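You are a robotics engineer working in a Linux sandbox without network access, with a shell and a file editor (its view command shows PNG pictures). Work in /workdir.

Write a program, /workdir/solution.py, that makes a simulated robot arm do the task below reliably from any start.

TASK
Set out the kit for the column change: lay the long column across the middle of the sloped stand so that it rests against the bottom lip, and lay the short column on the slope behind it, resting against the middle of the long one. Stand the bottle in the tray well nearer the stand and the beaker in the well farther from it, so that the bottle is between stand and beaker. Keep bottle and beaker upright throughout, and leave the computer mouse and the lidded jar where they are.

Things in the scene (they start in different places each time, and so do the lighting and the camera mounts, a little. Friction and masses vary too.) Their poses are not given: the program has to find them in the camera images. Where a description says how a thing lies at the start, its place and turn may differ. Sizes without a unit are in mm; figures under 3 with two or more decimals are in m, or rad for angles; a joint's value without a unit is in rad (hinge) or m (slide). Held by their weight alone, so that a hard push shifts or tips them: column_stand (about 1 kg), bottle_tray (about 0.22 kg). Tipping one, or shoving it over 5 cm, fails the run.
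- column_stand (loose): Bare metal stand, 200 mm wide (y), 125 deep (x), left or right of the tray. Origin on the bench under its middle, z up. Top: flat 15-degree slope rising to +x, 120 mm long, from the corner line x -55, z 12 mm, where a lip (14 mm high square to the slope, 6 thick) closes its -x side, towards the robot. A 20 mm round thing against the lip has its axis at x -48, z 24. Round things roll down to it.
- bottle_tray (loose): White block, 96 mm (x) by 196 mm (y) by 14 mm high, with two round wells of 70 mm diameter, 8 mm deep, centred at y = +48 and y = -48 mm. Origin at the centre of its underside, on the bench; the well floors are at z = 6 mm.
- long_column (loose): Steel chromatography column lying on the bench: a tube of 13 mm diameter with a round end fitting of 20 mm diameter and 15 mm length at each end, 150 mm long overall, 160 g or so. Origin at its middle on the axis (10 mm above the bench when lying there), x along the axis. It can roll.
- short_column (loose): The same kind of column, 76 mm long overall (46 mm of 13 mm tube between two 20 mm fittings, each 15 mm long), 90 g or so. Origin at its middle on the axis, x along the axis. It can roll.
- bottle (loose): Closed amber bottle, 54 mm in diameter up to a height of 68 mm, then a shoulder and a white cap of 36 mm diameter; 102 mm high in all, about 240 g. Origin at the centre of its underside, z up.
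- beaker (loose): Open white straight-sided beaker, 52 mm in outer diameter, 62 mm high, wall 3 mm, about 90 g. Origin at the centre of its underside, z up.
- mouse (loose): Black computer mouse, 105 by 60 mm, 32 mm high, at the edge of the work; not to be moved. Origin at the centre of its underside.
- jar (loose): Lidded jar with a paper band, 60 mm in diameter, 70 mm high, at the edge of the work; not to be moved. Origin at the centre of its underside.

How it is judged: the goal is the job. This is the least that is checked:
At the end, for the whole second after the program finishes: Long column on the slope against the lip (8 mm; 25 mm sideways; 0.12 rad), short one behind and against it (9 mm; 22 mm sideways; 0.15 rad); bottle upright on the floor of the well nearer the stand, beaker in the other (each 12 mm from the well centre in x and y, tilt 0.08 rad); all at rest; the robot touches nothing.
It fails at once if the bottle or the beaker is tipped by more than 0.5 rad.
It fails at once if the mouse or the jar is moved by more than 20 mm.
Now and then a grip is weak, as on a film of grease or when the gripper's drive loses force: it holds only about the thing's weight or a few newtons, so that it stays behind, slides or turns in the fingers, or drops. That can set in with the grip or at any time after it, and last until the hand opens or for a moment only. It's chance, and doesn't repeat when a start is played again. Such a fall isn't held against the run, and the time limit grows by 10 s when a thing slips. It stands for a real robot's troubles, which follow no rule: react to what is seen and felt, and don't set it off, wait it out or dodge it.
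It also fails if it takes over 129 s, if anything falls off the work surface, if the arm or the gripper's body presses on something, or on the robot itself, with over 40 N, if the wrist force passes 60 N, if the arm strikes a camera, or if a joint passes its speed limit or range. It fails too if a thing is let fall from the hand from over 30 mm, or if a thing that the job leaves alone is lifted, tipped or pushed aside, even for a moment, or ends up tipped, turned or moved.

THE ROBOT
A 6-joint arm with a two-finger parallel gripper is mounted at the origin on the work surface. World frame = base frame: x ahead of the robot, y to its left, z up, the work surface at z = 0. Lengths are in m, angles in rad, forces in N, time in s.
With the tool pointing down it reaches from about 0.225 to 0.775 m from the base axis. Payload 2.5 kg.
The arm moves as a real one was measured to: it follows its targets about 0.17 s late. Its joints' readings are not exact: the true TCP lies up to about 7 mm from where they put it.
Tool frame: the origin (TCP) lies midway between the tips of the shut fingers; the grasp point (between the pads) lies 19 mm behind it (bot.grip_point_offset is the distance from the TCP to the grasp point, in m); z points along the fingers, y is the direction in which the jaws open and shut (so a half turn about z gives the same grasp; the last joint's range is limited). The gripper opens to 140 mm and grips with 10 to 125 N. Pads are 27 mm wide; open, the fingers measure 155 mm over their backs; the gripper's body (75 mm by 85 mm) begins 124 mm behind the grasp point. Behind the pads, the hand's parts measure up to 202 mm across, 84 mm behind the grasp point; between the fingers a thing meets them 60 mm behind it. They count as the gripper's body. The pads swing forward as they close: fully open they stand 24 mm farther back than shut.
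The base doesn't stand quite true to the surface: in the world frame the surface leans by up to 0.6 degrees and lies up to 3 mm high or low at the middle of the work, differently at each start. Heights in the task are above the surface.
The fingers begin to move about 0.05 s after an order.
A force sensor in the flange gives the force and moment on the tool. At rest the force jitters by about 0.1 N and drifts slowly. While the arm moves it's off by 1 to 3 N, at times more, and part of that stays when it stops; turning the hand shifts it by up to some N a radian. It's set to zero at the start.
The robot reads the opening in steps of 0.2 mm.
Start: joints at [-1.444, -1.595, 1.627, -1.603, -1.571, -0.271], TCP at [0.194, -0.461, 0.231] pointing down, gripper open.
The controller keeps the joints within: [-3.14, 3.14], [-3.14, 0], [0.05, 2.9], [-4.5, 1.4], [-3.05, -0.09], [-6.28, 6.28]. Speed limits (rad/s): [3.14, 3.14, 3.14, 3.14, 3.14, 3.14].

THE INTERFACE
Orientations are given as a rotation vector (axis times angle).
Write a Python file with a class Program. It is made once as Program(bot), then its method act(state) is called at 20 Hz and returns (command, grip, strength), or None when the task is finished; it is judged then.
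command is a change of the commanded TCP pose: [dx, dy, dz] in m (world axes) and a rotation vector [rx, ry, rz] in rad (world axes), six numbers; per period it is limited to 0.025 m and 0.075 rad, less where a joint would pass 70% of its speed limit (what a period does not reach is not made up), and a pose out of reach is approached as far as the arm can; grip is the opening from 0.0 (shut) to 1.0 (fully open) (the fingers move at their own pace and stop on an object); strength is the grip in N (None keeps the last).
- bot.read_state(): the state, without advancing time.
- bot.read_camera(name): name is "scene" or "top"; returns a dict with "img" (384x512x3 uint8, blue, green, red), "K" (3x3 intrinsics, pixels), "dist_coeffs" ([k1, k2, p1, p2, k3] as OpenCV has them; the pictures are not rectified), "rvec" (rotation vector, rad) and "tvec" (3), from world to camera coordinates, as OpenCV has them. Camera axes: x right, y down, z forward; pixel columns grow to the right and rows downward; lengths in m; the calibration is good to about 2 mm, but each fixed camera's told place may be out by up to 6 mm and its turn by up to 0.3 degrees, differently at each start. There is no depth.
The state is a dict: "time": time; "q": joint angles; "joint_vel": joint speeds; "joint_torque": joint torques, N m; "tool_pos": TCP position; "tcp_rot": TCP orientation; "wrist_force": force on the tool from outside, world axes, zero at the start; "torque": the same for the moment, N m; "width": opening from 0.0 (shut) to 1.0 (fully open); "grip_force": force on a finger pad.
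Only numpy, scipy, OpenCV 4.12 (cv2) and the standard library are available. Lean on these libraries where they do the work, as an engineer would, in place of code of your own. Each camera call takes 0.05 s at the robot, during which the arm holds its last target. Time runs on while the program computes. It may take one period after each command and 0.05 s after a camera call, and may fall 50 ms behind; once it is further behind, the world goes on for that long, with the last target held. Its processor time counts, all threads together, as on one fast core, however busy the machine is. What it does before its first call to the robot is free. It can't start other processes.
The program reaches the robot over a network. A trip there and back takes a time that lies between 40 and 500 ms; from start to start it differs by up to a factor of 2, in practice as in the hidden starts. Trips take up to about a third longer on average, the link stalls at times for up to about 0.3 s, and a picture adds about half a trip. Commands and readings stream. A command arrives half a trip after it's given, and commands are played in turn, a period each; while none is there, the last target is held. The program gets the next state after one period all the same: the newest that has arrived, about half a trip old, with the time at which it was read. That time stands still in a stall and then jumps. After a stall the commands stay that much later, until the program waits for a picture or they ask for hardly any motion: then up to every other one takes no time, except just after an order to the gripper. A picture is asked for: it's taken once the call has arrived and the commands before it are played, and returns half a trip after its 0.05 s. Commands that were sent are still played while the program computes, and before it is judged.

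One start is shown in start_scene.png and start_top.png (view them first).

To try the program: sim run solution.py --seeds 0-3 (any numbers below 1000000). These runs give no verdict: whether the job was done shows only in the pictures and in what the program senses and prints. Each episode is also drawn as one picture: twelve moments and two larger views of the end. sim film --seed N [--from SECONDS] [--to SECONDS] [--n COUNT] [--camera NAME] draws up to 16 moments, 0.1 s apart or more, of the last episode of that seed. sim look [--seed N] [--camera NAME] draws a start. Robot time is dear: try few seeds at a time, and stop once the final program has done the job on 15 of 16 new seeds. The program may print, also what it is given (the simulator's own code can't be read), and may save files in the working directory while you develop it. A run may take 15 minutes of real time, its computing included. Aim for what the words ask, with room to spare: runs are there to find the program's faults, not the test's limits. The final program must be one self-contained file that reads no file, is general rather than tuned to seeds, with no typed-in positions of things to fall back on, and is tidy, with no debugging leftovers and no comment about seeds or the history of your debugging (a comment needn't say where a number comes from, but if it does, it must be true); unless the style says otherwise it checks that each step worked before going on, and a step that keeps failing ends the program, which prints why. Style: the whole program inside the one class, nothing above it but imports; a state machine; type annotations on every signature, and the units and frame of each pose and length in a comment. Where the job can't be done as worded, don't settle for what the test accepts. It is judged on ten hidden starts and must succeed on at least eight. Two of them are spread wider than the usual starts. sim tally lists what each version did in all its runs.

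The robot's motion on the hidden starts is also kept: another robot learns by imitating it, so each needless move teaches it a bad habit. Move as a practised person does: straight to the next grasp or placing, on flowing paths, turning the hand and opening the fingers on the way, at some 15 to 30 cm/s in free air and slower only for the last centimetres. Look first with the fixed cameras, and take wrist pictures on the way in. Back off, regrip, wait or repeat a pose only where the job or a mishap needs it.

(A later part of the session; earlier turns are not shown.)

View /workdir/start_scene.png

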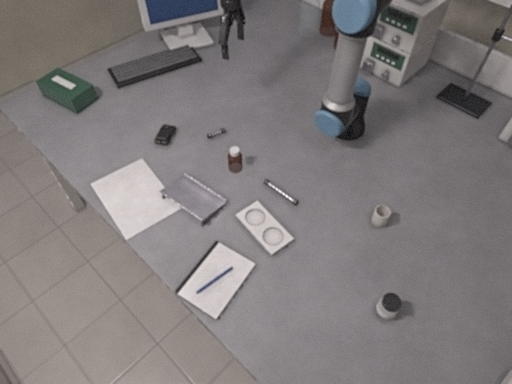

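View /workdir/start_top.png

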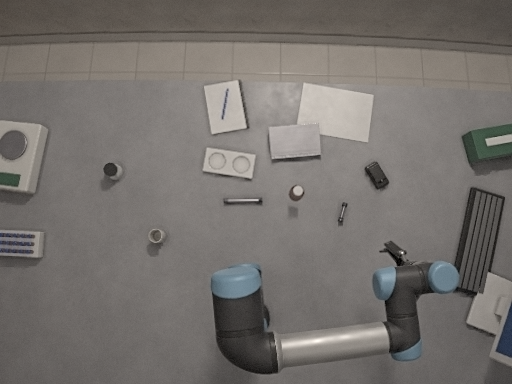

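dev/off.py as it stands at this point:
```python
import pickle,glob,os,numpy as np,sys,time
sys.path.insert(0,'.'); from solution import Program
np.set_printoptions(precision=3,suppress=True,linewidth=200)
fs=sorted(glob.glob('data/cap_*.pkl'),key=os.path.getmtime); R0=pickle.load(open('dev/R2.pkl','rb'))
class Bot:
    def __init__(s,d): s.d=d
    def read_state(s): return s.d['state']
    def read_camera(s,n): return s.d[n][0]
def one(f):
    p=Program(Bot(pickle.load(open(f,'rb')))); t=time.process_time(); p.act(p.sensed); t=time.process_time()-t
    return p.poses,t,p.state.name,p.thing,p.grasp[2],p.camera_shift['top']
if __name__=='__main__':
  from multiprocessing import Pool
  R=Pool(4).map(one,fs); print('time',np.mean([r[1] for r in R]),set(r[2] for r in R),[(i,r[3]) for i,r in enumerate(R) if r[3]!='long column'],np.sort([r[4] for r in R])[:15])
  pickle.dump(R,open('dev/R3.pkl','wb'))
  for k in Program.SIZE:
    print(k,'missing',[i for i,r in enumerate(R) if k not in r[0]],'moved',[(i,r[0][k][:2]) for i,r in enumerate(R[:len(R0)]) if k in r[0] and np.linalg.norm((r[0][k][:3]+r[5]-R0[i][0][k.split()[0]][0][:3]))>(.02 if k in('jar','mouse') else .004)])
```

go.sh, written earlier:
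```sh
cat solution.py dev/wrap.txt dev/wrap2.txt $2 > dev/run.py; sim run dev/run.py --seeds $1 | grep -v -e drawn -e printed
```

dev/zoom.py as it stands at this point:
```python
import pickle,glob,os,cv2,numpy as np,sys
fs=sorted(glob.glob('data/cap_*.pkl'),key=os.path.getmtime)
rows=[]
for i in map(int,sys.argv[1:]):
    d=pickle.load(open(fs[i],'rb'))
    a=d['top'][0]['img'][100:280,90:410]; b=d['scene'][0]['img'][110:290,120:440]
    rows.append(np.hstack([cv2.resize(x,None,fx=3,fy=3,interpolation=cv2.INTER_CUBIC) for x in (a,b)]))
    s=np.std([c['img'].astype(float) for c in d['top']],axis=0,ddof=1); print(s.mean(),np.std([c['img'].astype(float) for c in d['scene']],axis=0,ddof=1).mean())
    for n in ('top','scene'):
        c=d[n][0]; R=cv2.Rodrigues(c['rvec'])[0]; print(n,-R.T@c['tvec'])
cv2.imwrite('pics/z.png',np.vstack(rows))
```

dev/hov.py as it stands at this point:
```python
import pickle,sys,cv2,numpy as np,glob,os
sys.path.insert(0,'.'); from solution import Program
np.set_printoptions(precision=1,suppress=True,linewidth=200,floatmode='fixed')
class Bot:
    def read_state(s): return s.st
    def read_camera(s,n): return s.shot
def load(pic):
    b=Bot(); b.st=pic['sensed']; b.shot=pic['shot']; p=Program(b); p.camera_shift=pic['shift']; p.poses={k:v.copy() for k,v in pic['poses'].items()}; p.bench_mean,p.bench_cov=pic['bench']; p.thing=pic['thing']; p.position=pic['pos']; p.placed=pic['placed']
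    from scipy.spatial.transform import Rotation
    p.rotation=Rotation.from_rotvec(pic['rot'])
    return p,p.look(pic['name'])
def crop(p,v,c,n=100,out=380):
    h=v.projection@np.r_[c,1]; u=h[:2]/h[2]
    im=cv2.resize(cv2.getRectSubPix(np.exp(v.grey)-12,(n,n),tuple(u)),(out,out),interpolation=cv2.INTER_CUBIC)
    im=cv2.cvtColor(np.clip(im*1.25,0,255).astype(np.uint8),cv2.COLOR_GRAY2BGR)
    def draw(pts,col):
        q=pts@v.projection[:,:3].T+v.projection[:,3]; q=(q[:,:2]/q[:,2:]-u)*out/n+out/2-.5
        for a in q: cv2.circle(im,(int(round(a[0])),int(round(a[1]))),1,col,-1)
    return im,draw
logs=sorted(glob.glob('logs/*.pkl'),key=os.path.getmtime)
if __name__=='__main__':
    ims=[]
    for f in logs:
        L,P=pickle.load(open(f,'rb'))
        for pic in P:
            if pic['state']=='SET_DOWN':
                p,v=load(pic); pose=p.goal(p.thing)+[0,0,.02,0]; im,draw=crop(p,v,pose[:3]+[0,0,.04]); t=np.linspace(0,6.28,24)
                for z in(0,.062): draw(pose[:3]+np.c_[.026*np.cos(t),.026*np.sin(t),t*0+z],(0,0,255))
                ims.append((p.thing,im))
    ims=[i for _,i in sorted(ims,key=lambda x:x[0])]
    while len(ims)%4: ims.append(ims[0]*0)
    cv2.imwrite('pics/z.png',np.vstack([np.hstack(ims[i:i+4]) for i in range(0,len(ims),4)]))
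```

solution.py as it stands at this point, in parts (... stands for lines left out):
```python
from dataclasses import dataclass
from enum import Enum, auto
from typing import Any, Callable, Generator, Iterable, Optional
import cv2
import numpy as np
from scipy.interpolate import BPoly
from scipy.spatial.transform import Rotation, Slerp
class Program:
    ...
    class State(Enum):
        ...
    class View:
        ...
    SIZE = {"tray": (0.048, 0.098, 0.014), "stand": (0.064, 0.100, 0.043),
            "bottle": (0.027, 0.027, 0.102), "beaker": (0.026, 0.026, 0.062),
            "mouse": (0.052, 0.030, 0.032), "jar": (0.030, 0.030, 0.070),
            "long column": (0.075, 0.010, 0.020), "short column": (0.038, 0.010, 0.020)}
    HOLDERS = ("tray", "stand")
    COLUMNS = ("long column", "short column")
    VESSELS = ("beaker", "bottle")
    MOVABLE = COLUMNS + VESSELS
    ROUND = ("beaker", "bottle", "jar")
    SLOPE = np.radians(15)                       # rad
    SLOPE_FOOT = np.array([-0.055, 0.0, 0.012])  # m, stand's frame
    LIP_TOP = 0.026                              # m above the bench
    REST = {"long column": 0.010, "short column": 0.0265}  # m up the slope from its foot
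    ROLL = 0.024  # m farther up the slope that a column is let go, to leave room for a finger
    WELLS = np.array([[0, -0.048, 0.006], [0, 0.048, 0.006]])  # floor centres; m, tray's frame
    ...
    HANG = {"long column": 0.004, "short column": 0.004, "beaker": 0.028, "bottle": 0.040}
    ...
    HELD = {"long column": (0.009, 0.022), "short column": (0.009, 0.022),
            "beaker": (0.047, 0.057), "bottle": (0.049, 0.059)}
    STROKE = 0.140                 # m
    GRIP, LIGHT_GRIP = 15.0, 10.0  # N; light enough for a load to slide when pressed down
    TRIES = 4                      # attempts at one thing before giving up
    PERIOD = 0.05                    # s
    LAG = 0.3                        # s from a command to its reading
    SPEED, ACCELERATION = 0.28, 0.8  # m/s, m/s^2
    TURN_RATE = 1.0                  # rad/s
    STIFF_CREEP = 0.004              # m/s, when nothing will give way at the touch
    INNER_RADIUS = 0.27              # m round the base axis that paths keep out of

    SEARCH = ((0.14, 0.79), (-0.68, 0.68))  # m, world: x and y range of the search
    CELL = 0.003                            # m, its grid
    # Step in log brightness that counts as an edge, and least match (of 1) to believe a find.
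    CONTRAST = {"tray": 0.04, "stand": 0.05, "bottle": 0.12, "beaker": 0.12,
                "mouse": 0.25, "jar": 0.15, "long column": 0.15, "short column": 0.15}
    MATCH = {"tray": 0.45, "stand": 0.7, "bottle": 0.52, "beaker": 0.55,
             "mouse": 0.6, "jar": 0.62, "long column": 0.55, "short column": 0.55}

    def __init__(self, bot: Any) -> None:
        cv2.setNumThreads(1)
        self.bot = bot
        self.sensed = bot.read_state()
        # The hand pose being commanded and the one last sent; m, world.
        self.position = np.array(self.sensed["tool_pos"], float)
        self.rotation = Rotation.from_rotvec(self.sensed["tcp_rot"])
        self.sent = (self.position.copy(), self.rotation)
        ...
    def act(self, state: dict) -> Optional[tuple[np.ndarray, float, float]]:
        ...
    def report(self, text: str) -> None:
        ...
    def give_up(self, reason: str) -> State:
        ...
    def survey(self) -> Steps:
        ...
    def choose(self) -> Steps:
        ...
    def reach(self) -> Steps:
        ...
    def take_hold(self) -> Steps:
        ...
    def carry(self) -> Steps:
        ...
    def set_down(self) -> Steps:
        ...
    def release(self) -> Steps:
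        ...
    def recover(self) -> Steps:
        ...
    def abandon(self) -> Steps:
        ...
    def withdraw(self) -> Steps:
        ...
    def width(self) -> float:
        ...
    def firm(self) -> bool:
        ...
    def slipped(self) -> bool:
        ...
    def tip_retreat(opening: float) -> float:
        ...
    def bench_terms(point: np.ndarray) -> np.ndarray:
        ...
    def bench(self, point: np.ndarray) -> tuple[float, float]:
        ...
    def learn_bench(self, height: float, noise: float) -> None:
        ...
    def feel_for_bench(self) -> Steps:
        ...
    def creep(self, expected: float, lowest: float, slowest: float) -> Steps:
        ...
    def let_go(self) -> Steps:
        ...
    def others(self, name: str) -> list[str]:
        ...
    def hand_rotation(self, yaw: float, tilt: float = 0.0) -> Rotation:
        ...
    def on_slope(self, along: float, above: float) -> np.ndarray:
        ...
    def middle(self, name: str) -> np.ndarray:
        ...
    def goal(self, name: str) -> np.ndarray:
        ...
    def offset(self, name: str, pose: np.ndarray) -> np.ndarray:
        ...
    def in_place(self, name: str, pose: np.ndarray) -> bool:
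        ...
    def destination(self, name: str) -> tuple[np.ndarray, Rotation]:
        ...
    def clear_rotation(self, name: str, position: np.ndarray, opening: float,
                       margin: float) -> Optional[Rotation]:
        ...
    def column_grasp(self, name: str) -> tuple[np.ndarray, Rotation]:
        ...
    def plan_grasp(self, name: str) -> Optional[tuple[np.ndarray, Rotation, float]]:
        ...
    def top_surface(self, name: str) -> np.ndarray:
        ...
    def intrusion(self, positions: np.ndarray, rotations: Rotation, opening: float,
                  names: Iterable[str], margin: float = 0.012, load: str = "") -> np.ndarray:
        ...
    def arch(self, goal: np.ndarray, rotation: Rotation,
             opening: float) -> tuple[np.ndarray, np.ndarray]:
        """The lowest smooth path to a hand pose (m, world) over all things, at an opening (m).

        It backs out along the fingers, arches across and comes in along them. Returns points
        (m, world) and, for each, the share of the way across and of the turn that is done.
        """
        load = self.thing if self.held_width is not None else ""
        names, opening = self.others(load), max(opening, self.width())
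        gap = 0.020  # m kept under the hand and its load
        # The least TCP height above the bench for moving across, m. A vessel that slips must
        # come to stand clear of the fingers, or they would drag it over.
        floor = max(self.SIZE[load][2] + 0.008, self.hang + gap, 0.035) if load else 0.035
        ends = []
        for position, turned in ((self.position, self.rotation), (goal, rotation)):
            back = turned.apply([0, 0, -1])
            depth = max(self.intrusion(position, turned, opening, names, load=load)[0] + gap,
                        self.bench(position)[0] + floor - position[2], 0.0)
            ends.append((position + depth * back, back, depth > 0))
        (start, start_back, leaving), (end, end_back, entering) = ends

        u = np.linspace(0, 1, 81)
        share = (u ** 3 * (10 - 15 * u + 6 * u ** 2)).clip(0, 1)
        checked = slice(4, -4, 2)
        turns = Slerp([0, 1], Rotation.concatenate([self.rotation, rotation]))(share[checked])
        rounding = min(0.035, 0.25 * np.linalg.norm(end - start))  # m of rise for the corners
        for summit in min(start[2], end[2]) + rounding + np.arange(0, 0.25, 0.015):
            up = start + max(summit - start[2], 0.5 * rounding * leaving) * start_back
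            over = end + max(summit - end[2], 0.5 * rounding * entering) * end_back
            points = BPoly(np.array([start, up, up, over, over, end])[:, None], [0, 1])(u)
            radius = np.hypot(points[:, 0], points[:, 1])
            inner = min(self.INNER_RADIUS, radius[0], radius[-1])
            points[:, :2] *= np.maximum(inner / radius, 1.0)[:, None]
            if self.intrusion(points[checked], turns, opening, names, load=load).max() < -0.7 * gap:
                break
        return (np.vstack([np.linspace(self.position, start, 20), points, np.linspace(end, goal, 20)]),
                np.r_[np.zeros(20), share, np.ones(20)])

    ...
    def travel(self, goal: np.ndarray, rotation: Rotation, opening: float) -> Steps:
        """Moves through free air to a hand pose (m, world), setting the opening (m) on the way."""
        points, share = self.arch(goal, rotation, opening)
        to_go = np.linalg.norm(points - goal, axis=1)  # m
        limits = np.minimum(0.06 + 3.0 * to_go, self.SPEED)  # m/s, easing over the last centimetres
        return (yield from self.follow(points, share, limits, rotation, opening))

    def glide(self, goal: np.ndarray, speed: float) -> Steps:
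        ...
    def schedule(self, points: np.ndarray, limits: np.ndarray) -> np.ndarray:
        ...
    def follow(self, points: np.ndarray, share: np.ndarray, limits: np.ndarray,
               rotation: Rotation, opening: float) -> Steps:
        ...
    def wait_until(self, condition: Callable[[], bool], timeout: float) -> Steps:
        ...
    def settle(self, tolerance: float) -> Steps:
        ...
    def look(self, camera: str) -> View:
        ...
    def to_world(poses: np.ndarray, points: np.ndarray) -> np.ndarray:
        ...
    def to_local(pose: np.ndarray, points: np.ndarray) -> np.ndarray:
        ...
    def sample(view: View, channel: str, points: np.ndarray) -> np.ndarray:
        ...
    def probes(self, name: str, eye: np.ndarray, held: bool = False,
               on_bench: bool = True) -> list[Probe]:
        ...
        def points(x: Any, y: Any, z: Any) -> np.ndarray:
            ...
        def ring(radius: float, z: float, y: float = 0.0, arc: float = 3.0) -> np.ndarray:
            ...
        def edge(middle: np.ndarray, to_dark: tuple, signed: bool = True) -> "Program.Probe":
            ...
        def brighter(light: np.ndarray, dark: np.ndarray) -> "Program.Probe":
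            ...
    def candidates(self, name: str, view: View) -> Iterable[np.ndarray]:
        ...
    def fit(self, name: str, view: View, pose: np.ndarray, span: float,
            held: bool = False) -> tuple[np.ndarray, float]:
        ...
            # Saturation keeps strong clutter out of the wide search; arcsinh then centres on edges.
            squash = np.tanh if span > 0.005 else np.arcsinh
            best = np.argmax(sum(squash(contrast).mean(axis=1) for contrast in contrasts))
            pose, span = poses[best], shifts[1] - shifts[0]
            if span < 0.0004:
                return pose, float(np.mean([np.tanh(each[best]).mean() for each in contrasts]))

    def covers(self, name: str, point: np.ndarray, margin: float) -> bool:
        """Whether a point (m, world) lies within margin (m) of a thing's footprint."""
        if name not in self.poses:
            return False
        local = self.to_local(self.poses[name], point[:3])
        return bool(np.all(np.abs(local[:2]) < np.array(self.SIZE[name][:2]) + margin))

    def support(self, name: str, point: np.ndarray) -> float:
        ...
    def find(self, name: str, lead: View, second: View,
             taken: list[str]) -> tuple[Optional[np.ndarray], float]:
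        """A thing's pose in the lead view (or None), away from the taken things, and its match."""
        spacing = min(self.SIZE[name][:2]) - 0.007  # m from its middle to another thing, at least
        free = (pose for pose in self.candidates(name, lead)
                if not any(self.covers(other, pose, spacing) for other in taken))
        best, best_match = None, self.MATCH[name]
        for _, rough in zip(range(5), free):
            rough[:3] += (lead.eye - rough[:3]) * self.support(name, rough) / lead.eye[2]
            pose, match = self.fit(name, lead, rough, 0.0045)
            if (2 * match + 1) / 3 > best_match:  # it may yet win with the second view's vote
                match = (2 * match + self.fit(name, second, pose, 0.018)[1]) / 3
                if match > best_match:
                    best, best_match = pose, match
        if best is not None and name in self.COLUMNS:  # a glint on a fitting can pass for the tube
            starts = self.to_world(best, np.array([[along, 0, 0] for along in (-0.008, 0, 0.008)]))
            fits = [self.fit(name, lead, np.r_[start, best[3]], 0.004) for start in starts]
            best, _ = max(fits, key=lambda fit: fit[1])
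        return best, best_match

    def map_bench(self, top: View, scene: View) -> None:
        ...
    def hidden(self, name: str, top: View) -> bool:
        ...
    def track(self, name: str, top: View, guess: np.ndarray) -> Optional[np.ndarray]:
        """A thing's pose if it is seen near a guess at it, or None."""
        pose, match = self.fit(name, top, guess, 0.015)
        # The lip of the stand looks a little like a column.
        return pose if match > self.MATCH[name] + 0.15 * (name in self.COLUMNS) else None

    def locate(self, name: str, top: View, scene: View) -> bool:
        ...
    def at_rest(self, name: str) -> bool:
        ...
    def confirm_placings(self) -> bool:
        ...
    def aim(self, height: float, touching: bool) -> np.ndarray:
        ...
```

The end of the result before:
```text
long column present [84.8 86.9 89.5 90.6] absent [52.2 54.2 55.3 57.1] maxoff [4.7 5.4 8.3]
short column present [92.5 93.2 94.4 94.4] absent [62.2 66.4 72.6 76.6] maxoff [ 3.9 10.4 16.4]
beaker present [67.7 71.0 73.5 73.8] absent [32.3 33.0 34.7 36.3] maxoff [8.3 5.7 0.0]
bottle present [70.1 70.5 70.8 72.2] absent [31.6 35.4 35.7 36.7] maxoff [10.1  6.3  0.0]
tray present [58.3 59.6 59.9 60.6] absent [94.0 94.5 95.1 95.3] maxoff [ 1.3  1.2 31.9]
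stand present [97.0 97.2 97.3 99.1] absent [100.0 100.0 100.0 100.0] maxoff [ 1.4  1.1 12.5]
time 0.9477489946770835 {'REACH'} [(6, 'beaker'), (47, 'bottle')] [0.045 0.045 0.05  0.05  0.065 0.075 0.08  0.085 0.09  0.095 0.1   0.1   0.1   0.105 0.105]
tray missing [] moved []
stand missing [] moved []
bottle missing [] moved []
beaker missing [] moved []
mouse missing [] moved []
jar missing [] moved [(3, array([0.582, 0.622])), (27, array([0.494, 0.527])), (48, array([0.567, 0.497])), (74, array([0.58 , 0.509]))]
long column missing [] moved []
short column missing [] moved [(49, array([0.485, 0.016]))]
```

```bash
cd /workdir; python3 - <<'E'
s=open('solution.py').read()
def rep(a,b):
    global s
    assert a in s,a
    s=s.replace(a,b)
rep('''        # The lip of the stand looks a little like a column.
        return pose if match > self.MATCH[name] + 0.15 * (name in self.COLUMNS) else None
''','''        return pose if match > self.least_match(name, pose) else None
''')
rep('''    def covers(self''','''    def least_match(self, name: str, pose: np.ndarray) -> float:
        """The match in one view that shows a thing to be at a pose."""
        if name in self.COLUMNS and pose[2] > 0:
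            return self.MATCH_ON_STAND[name]
        return self.MATCH[name]

    def covers(self''')
rep('''"long column": 0.55, "short column": 0.55}
''','''"long column": 0.55, "short column": 0.55}
    # On the stand, the lip looks a little like a column, and the long column like the short one.
    MATCH_ON_STAND = {"long column": 0.70, "short column": 0.84}
''')
rep('''            if (2 * match + 1) / 3 > best_match:  # it may yet win with the second view's vote
''','''            if pose[2] > 0 and match < self.least_match(name, pose):
                continue
            if (2 * match + 1) / 3 > best_match:  # it may yet win with the second view's vote
''')
open('solution.py','w').write(s)
s=open('dev/injA.txt').read(); open('dev/injA.txt','w').write(s.replace("0.045 if name[0]=='l' else -0.03","0.014 if name[0]=='l' else 0").replace(".009",".008"))
E
bash dev/go.sh 18,42,47,75; bash dev/go.sh 15 dev/injA.txt; bash dev/go.sh 17 dev/injB.txt
```

```text
seed 18: ran (36.37 s, 0.73 s of it while the program computed)
  peaks (forces smoothed over 0.04 s; joint_speed as a share of its limit): {'wrist_N': 31.4, 'joint_speed': 0.28}
    KEY -0.022240
       bench GRASP +7.0 expected +4.5 sd 3.2
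       bench SET_DOWN +7.8 expected +6.9 sd 2.1
      9.7 s  set the long column down
       bench GRASP +6.5 expected +6.7 sd 1.7
       bench SET_DOWN +7.4 expected +7.4 sd 1.8
     16.5 s  set the short column down
       aim False [-2.2 -5.3  0. ]
       bench SET_DOWN +8.0 expected +7.0 sd 1.6
     24.1 s  set the beaker down
       aim False [ 3.6 -1.8  0. ]
       bench SET_DOWN +10.6 expected +7.3 sd 1.3
     32.6 s  set the bottle down
     34.7 s  all in place; seen off by long column (+2, -4) mm, short column (+1, +2) mm, beaker (-4, -1) mm, bottle (-5, -3) mm
seed 42: ran (37.92 s, 0.7 s of it while the program computed)
  peaks (forces smoothed over 0.04 s; joint_speed as a share of its limit): {'wrist_N': 26.08, 'joint_speed': 0.35}
    KEY -0.055893
       bench GRASP +7.0 expected +4.5 sd 3.2
       bench SET_DOWN +9.1 expected +6.7 sd 2.4
     10.0 s  set the long column down
       bench GRASP +5.4 expected +6.2 sd 1.9
       bench SET_DOWN +8.7 expected +8.3 sd 1.8
     18.4 s  set the short column down
       aim False [-1.   1.3  0. ]
       bench SET_DOWN +6.2 expected +7.1 sd 2.1
     26.4 s  set the beaker down
       aim False [-1.4 -0.6  0. ]
       bench SET_DOWN +7.0 expected +7.0 sd 1.4
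     34.2 s  set the bottle down
     36.3 s  all in place; seen off by long column (+4, +0) mm, short column (+2, -1) mm, beaker (+2, -0) mm, bottle (+1, -1) mm
seed 47: ran (35.61 s, 0.67 s of it while the program computed)
  peaks (forces smoothed over 0.04 s; joint_speed as a share of its limit): {'wrist_N': 20.44, 'joint_speed': 0.35}
    KEY -0.000479
       aim False [ 0.4 -2.8  0. ]
       bench SET_DOWN +6.2 expected +4.5 sd 3.7
      9.3 s  set the bottle down
       bench GRASP +3.7 expected +5.5 sd 3.0
       bench SET_DOWN +3.0 expected +5.9 sd 2.7
     17.9 s  set the long column down
       bench GRASP +1.6 expected +3.2 sd 2.9
       bench SET_DOWN +3.3 expected +3.7 sd 1.6
     25.0 s  set the short column down
       aim False [0. 0. 0.]
       bench SET_DOWN +5.3 expected +4.8 sd 1.7
     31.8 s  set the beaker down
     34.0 s  all in place; seen off by long column (+3, -1) mm, short column (+1, -0) mm, beaker (+2, +0) mm, bottle (+2, -2) mm
seed 75: ran (36.33 s, 0.67 s of it while the program computed)
  peaks (forces smoothed over 0.04 s; joint_speed as a share of its limit): {'wrist_N': 22.17, 'joint_speed': 0.43}
    KEY -0.009968
       bench GRASP +3.3 expected +4.5 sd 3.5
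       bench SET_DOWN +0.3 expected +3.5 sd 1.6
     11.6 s  set the long column down
       bench GRASP +1.1 expected +2.9 sd 2.5
       bench SET_DOWN +0.0 expected +2.2 sd 1.5
     19.0 s  set the short column down
       aim False [ 7.2 -6.9  0. ]
       bench SET_DOWN +2.8 expected -0.5 sd 2.7
     25.2 s  set the beaker down
       aim False [11.2 -0.8  0. ]
       bench SET_DOWN +3.5 expected +1.7 sd 1.6
     32.5 s  set the bottle down
     34.7 s  all in place; seen off by long column (+4, +6) mm, short column (+2, -10) mm, beaker (-0, -2) mm, bottle (+2, -1) mm
4 run
seed 15: ran (47.5 s, 0.65 s of it while the program computed)
  peaks (forces smoothed over 0.04 s; joint_speed as a share of its limit): {'wrist_N': 32.85, 'joint_speed': 0.26}
    KEY -0.016073
       bench GRASP +0.7 expected +4.5 sd 3.3
       bench SET_DOWN +4.0 expected +1.9 sd 3.4
      8.6 s  set the long column down
       bench GRASP -1.1 expected +0.3 sd 1.9
     14.0 s  the grip on the short column faltered
       bench GRASP -1.1 expected -0.7 sd 1.3
       bench SET_DOWN +4.7 expected +3.7 sd 2.0
     24.9 s  set the short column down
       aim False [10.8  0.3  0. ]
       aim True [-4.2 -2.8  0. ]
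     32.2 s  the beaker met the rim of its well
       bench SET_DOWN +3.5 expected -0.1 sd 2.3
     34.0 s  set the beaker down
       aim False [ 15.6 -11.5   0. ]
       aim True [-6.9 10.8  0. ]
     41.3 s  the bottle met the rim of its well
       bench SET_DOWN +1.2 expected +2.1 sd 1.6
     43.6 s  set the bottle down
     45.9 s  all in place; seen off by long column (+2, +11) mm, short column (+1, -3) mm, beaker (+4, +7) mm, bottle (+4, +3) mm
1 run
seed 17: ran (63.17 s, 1.27 s of it while the program computed)
  peaks (forces smoothed over 0.04 s; joint_speed as a share of its limit): {'wrist_N': 22.66, 'joint_speed': 0.33}
    KEY -0.012495
       bench GRASP +6.6 expected +4.5 sd 3.2
      5.8 s  the grip on the long column faltered
       bench GRASP +6.0 expected +6.4 sd 1.4
       bench SET_DOWN +7.0 expected +6.2 sd 2.2
     14.4 s  set the long column down
     18.8 s  the grip on the beaker faltered
       aim False [ 6.5 -3.3  0. ]
       bench SET_DOWN +8.4 expected +6.2 sd 2.2
     22.2 s  set the beaker down
       bench GRASP +3.2 expected +6.5 sd 1.9
     26.0 s  the grip on the short column faltered
       bench GRASP +3.5 expected +4.3 sd 1.3
       bench SET_DOWN +7.1 expected +8.2 sd 1.6
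     39.9 s  set the short column down
     44.0 s  the grip on the bottle faltered
       aim False [ 5.7 -5.4  0. ]
       bench SET_DOWN +4.6 expected +6.0 sd 1.3
     59.6 s  set the bottle down
     61.5 s  all in place; seen off by long column (+2, -1) mm, short column (-1, +7) mm, beaker (-3, -0) mm, bottle (+1, +0) mm
1 run
```

```bash
cd /workdir; cat > dev/plot.py <<'E'
import pickle,sys,cv2,numpy as np,glob
rows=[]
for key in sys.argv[1:]:
    L,P=pickle.load(open(glob.glob('logs/*%s*'%key)[0],'rb'))
    t,i=np.unique([l[0]['time'] for l in L],return_index=True); X=np.array([L[k][0]['tool_pos'] for k in i]); w=np.array([L[k][0]['width'] for k in i]); F=np.array([L[k][0]['wrist_force'][2] for k in i])
    v=np.linalg.norm(np.gradient(X,t,axis=0),axis=1); im=np.full((400,1900,3),255,np.uint8)
    for y in(0,.1,.2,.3): cv2.line(im,(0,int(380-y*1100)),(1500,int(380-y*1100)),(220,220,220))
    for s in range(0,40,2): cv2.putText(im,str(s),(s*39,397),0,.35,(0,0,0),1)
    for y,c in((v,(0,0,255)),(X[:,2],(255,0,0)),(w*.14,(0,160,0)),(F/200,(0,160,220))): cv2.polylines(im,[np.c_[t*39,380-y*1100].astype(np.int32)],False,c,1,cv2.LINE_AA)
    cv2.polylines(im,[np.c_[1700-X[:,1]*380,380-X[:,0]*450].astype(np.int32)],False,(0,0,0),1,cv2.LINE_AA); rows.append(im)
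    print(key,'still s',np.sum(np.diff(t)[v[1:]<.003]).round(1),'total',t[-1].round(1))
cv2.imwrite('pics/z.png',np.vstack(rows))
E
python3 dev/plot.py 055893 000479 022240
```

View /workdir/pics/z.png

```text
055893 still s 2.8 total 36.3
000479 still s 2.5 total 34.0
022240 still s 3.1 total 34.7
```

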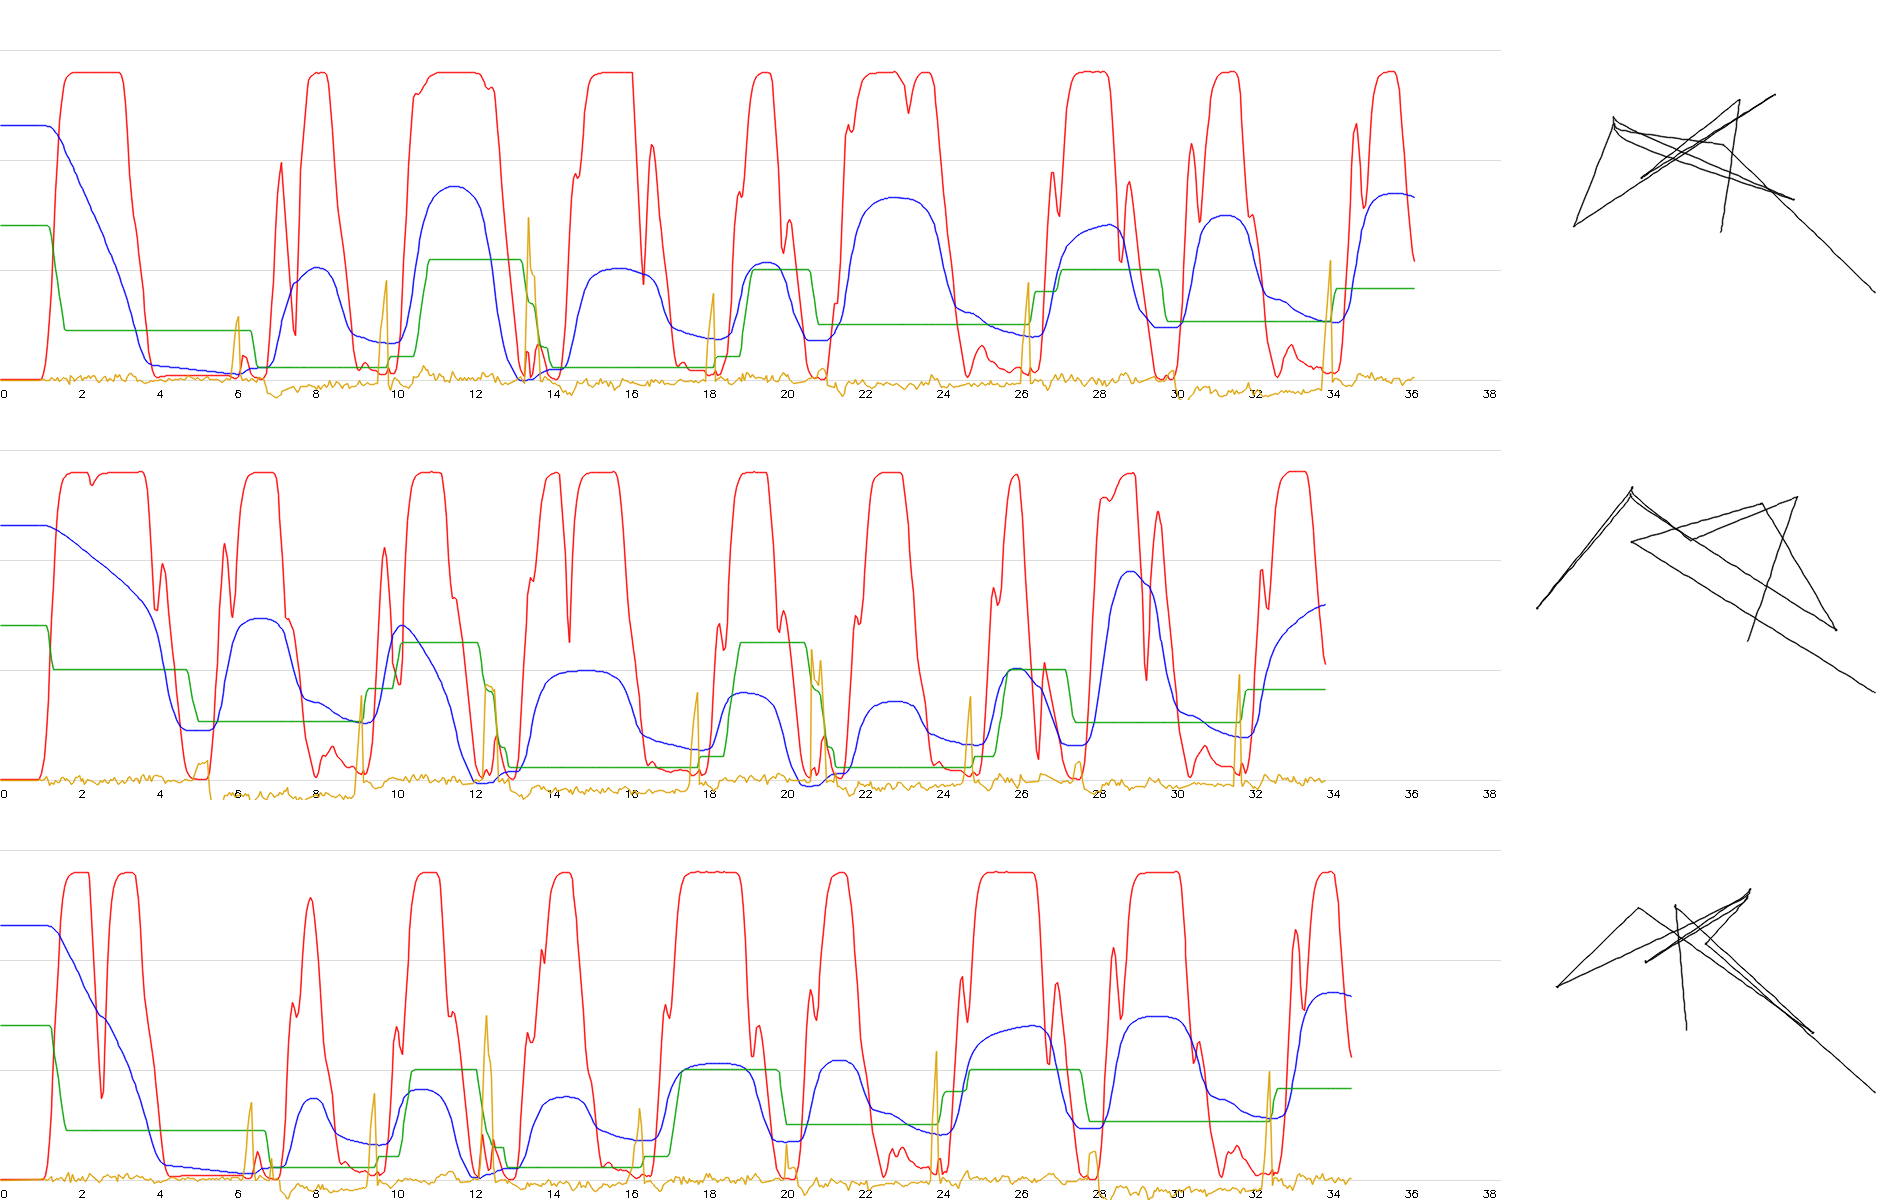

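```bash
cd /workdir; python3 - <<'E'
s=open('solution.py').read()
a=s.index("        to_go = np.linalg.norm(points - goal"); b=s.index("        return (yield from self.follow(points, share, limits")
s=s[:a]+'''        gone, to_go = (np.linalg.norm(points - end, axis=1) for end in (self.position, goal))  # m
        # The speed (m/s) builds up evenly through the corners and eases over the last centimetres.
        limits = np.minimum(0.10 + 1.2 * np.minimum(gone, to_go), 0.06 + 3.0 * to_go).clip(0, self.SPEED)
'''+s[b:]
s=s.replace("0.5 * rounding * leaving","0.7 * rounding * leaving").replace("0.5 * rounding * entering","0.7 * rounding * entering")
open('solution.py','w').write(s)
E
cat > dev/injC.txt <<'E'
    _act=act
    def act(self,s):
        r=self._act(s)
        if r is not None and self.state.name=='CARRY' and self.thing in self.VESSELS and self.tries[self.thing]==1:
            lift=self.position[2]-self.grasp[0][2]
            if lift<(.062 if self.thing=='bottle' else .05) and not getattr(self,'_d'+self.thing,0): r=(r[0],0.0555/.14,r[2])
            else: setattr(self,'_d'+self.thing,1)
        return r
    def firm(self):
        return True if self.state.name=='CARRY' else super().firm()
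E
bash dev/go.sh 19-20 dev/injC.txt
cat > dev/stress.py <<'E'
from off import *
from scipy.spatial.transform import Rotation
d=pickle.load(open(fs[0],'rb'))
def run(seed):
    rng=np.random.default_rng(seed); p=Program(Bot(d)); p.scene_eye=np.array([1.13,.6,1.15]); U=rng.uniform; s=rng.choice([-1,1])
    def put(k,f,gap):
        for _ in range(2000):
            p.poses[k]=np.array(f()); a=p.top_surface(k)[:,:2]
            if .24<np.hypot(*p.poses[k][:2])<.76 and all(np.linalg.norm(a[:,None]-p.top_surface(o)[None,:,:2],axis=2).min()>gap for o in p.others(k)): return
    put('stand',lambda:[U(.48,.72),s*U(.03,.38),0,U(-.4,.4)],.02); put('tray',lambda:[U(.48,.72),-s*U(.03,.38),0,U(-.4,.4)],.02)
    put('jar',lambda:[U(.4,.62),U(.33,.6),0,0],.02); put('mouse',lambda:[U(.4,.62),-U(.33,.6),0,U(0,3)],.02)
    for k in p.MOVABLE: put(k,lambda:[U(.22,.6),U(-.5,.5),0,U(0,3.14) if 'column' in k else 0],.022)
    worst=-1; top=0; T=0
    def go(pos,rot,op):
        nonlocal worst,top,T
        load=p.thing if p.held_width else ''; P=[];Q=[]; w=max(op,p.width()); a=p.position.copy()
        for _ in p.travel(pos,rot,op): P.append(p.position.copy()); Q.append(p.rotation)
        P=np.array(P); m=(np.linalg.norm((P-a)[:,:2],axis=1)>.012)&(np.linalg.norm((P-pos)[:,:2],axis=1)>.012)
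        if m.any(): worst=max(worst,p.intrusion(P[m],Rotation.concatenate(Q)[np.flatnonzero(m)],w,p.others(load),.008,load).max())
        top=max(top,P[:,2].max()); T+=len(P)*.05; assert np.linalg.norm(np.diff(P,axis=0),axis=1).max()<.0145 and np.linalg.norm(P[-1]-pos)<1e-5
    p.sensed=dict(p.sensed,grip_force=15)
    while True:
        try: next(p.choose())
        except StopIteration as e: st=e.value
        if st.name!='REACH': return st.name,worst,top,T
        go(*p.grasp); p.sensed['width']=p.HELD[p.thing][0]/.14; p.held_width=p.width(); p.hang=p.HANG[p.thing]
        pos,rot=p.destination(p.thing); go(pos+[0,0,.02],rot,0); p.position=pos; p.held_width=None; p.sensed['width']+=.1; p.poses[p.thing]=p.goal(p.thing); p.placed.add(p.thing)
from multiprocessing import Pool
R=Pool(4).map(run,range(300)); print('failed',[i for i,r in enumerate(R) if r[0]!='WITHDRAW'],'worst intrusion',np.sort([r[1] for r in R])[-6:],'top',np.sort([r[2] for r in R])[-4:],'T',max(r[3] for r in R))
import glob
D=[]
for f in glob.glob('logs/*.pkl'):
    L,P=pickle.load(open(f,'rb')); e=None
    for a,b in zip(L,L[1:]):
        if a[3]=='REACH' and b[3]=='GRASP': e=b[0]['wrist_force'][2]
        if a[3]=='CARRY' and b[3]=='SET_DOWN': D.append(b[0]['wrist_force'][2]-e)
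print('Fz at hover minus empty',np.sort(D)[[0,-3,-2,-1]])
E
export OMP_NUM_THREADS=1 OPENBLAS_NUM_THREADS=1; python3 dev/stress.py
```

```text
seed 19: ran (53.03 s, 0.74 s of it while the program computed)
  peaks (forces smoothed over 0.04 s; joint_speed as a share of its limit): {'wrist_N': 24.0, 'joint_speed': 0.42}
    KEY -0.033711
       bench GRASP +5.6 expected +4.5 sd 3.5
       bench SET_DOWN +4.4 expected +5.3 sd 2.4
     10.2 s  set the long column down
       bench GRASP +4.9 expected +4.9 sd 1.6
       bench SET_DOWN +4.8 expected +4.7 sd 1.6
     17.5 s  set the short column down
     20.8 s  the grip on the beaker faltered
     21.4 s  the grip on the beaker faltered
     21.8 s  the grip on the beaker faltered
     21.9 s  the grip on the beaker faltered
       aim False [-2.9 -4.   0. ]
       bench SET_DOWN +8.2 expected +5.4 sd 2.6
     31.4 s  set the beaker down
     37.5 s  the grip on the bottle faltered
       aim False [ 5.  -2.5  0. ]
       bench SET_DOWN +10.3 expected +6.6 sd 1.6
     48.8 s  set the bottle down
     51.4 s  all in place; seen off by long column (+3, +1) mm, short column (+1, +0) mm, beaker (-2, -2) mm, bottle (-4, -4) mm
seed 20: ran (57.44 s, 0.77 s of it while the program computed)
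  peaks (forces smoothed over 0.04 s; joint_speed as a share of its limit): {'wrist_N': 25.93, 'joint_speed': 0.4}
    KEY -0.046281
       bench GRASP +6.6 expected +4.5 sd 3.4
       bench SET_DOWN +8.1 expected +6.7 sd 2.2
      9.4 s  set the long column down
       bench GRASP +2.9 expected +5.6 sd 2.7
       bench SET_DOWN +8.6 expected +7.8 sd 1.8
     19.0 s  set the short column down
     23.0 s  the grip on the beaker faltered
       aim False [-1.2  2.9  0. ]
       bench SET_DOWN +6.6 expected +5.2 sd 1.6
     33.8 s  set the beaker down
     37.5 s  the grip on the bottle faltered
       aim False [-1.9  0.4  0. ]
       bench SET_DOWN +7.0 expected +6.2 sd 1.4
     53.2 s  set the bottle down
     55.7 s  all in place; seen off by long column (+1, +2) mm, short column (-1, -1) mm, beaker (-4, -1) mm, bottle (+0, +0) mm
2 run
  0.0 s  giving up: there is no room to grasp the short column
  0.0 s  giving up: there is no room to grasp the long column
  0.0 s  giving up: there is no room to grasp the short column
  0.0 s  giving up: there is no room to grasp the short column
  0.0 s  giving up: there is no room to grasp the short column
  0.0 s  giving up: there is no room to grasp the short column
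  0.0 s  giving up: there is no room to grasp the short column
  0.0 s  giving up: there is no room to grasp the short column
failed [2, 27, 69, 138, 163, 272, 281, 291] worst intrusion [-0.014 -0.013  0.004  0.004  0.02   0.021] top [0.231 0.231 0.231 0.29 ] T 29.150000000000006
Fz at hover minus empty [-4.348  0.084  0.277  0.675]
```

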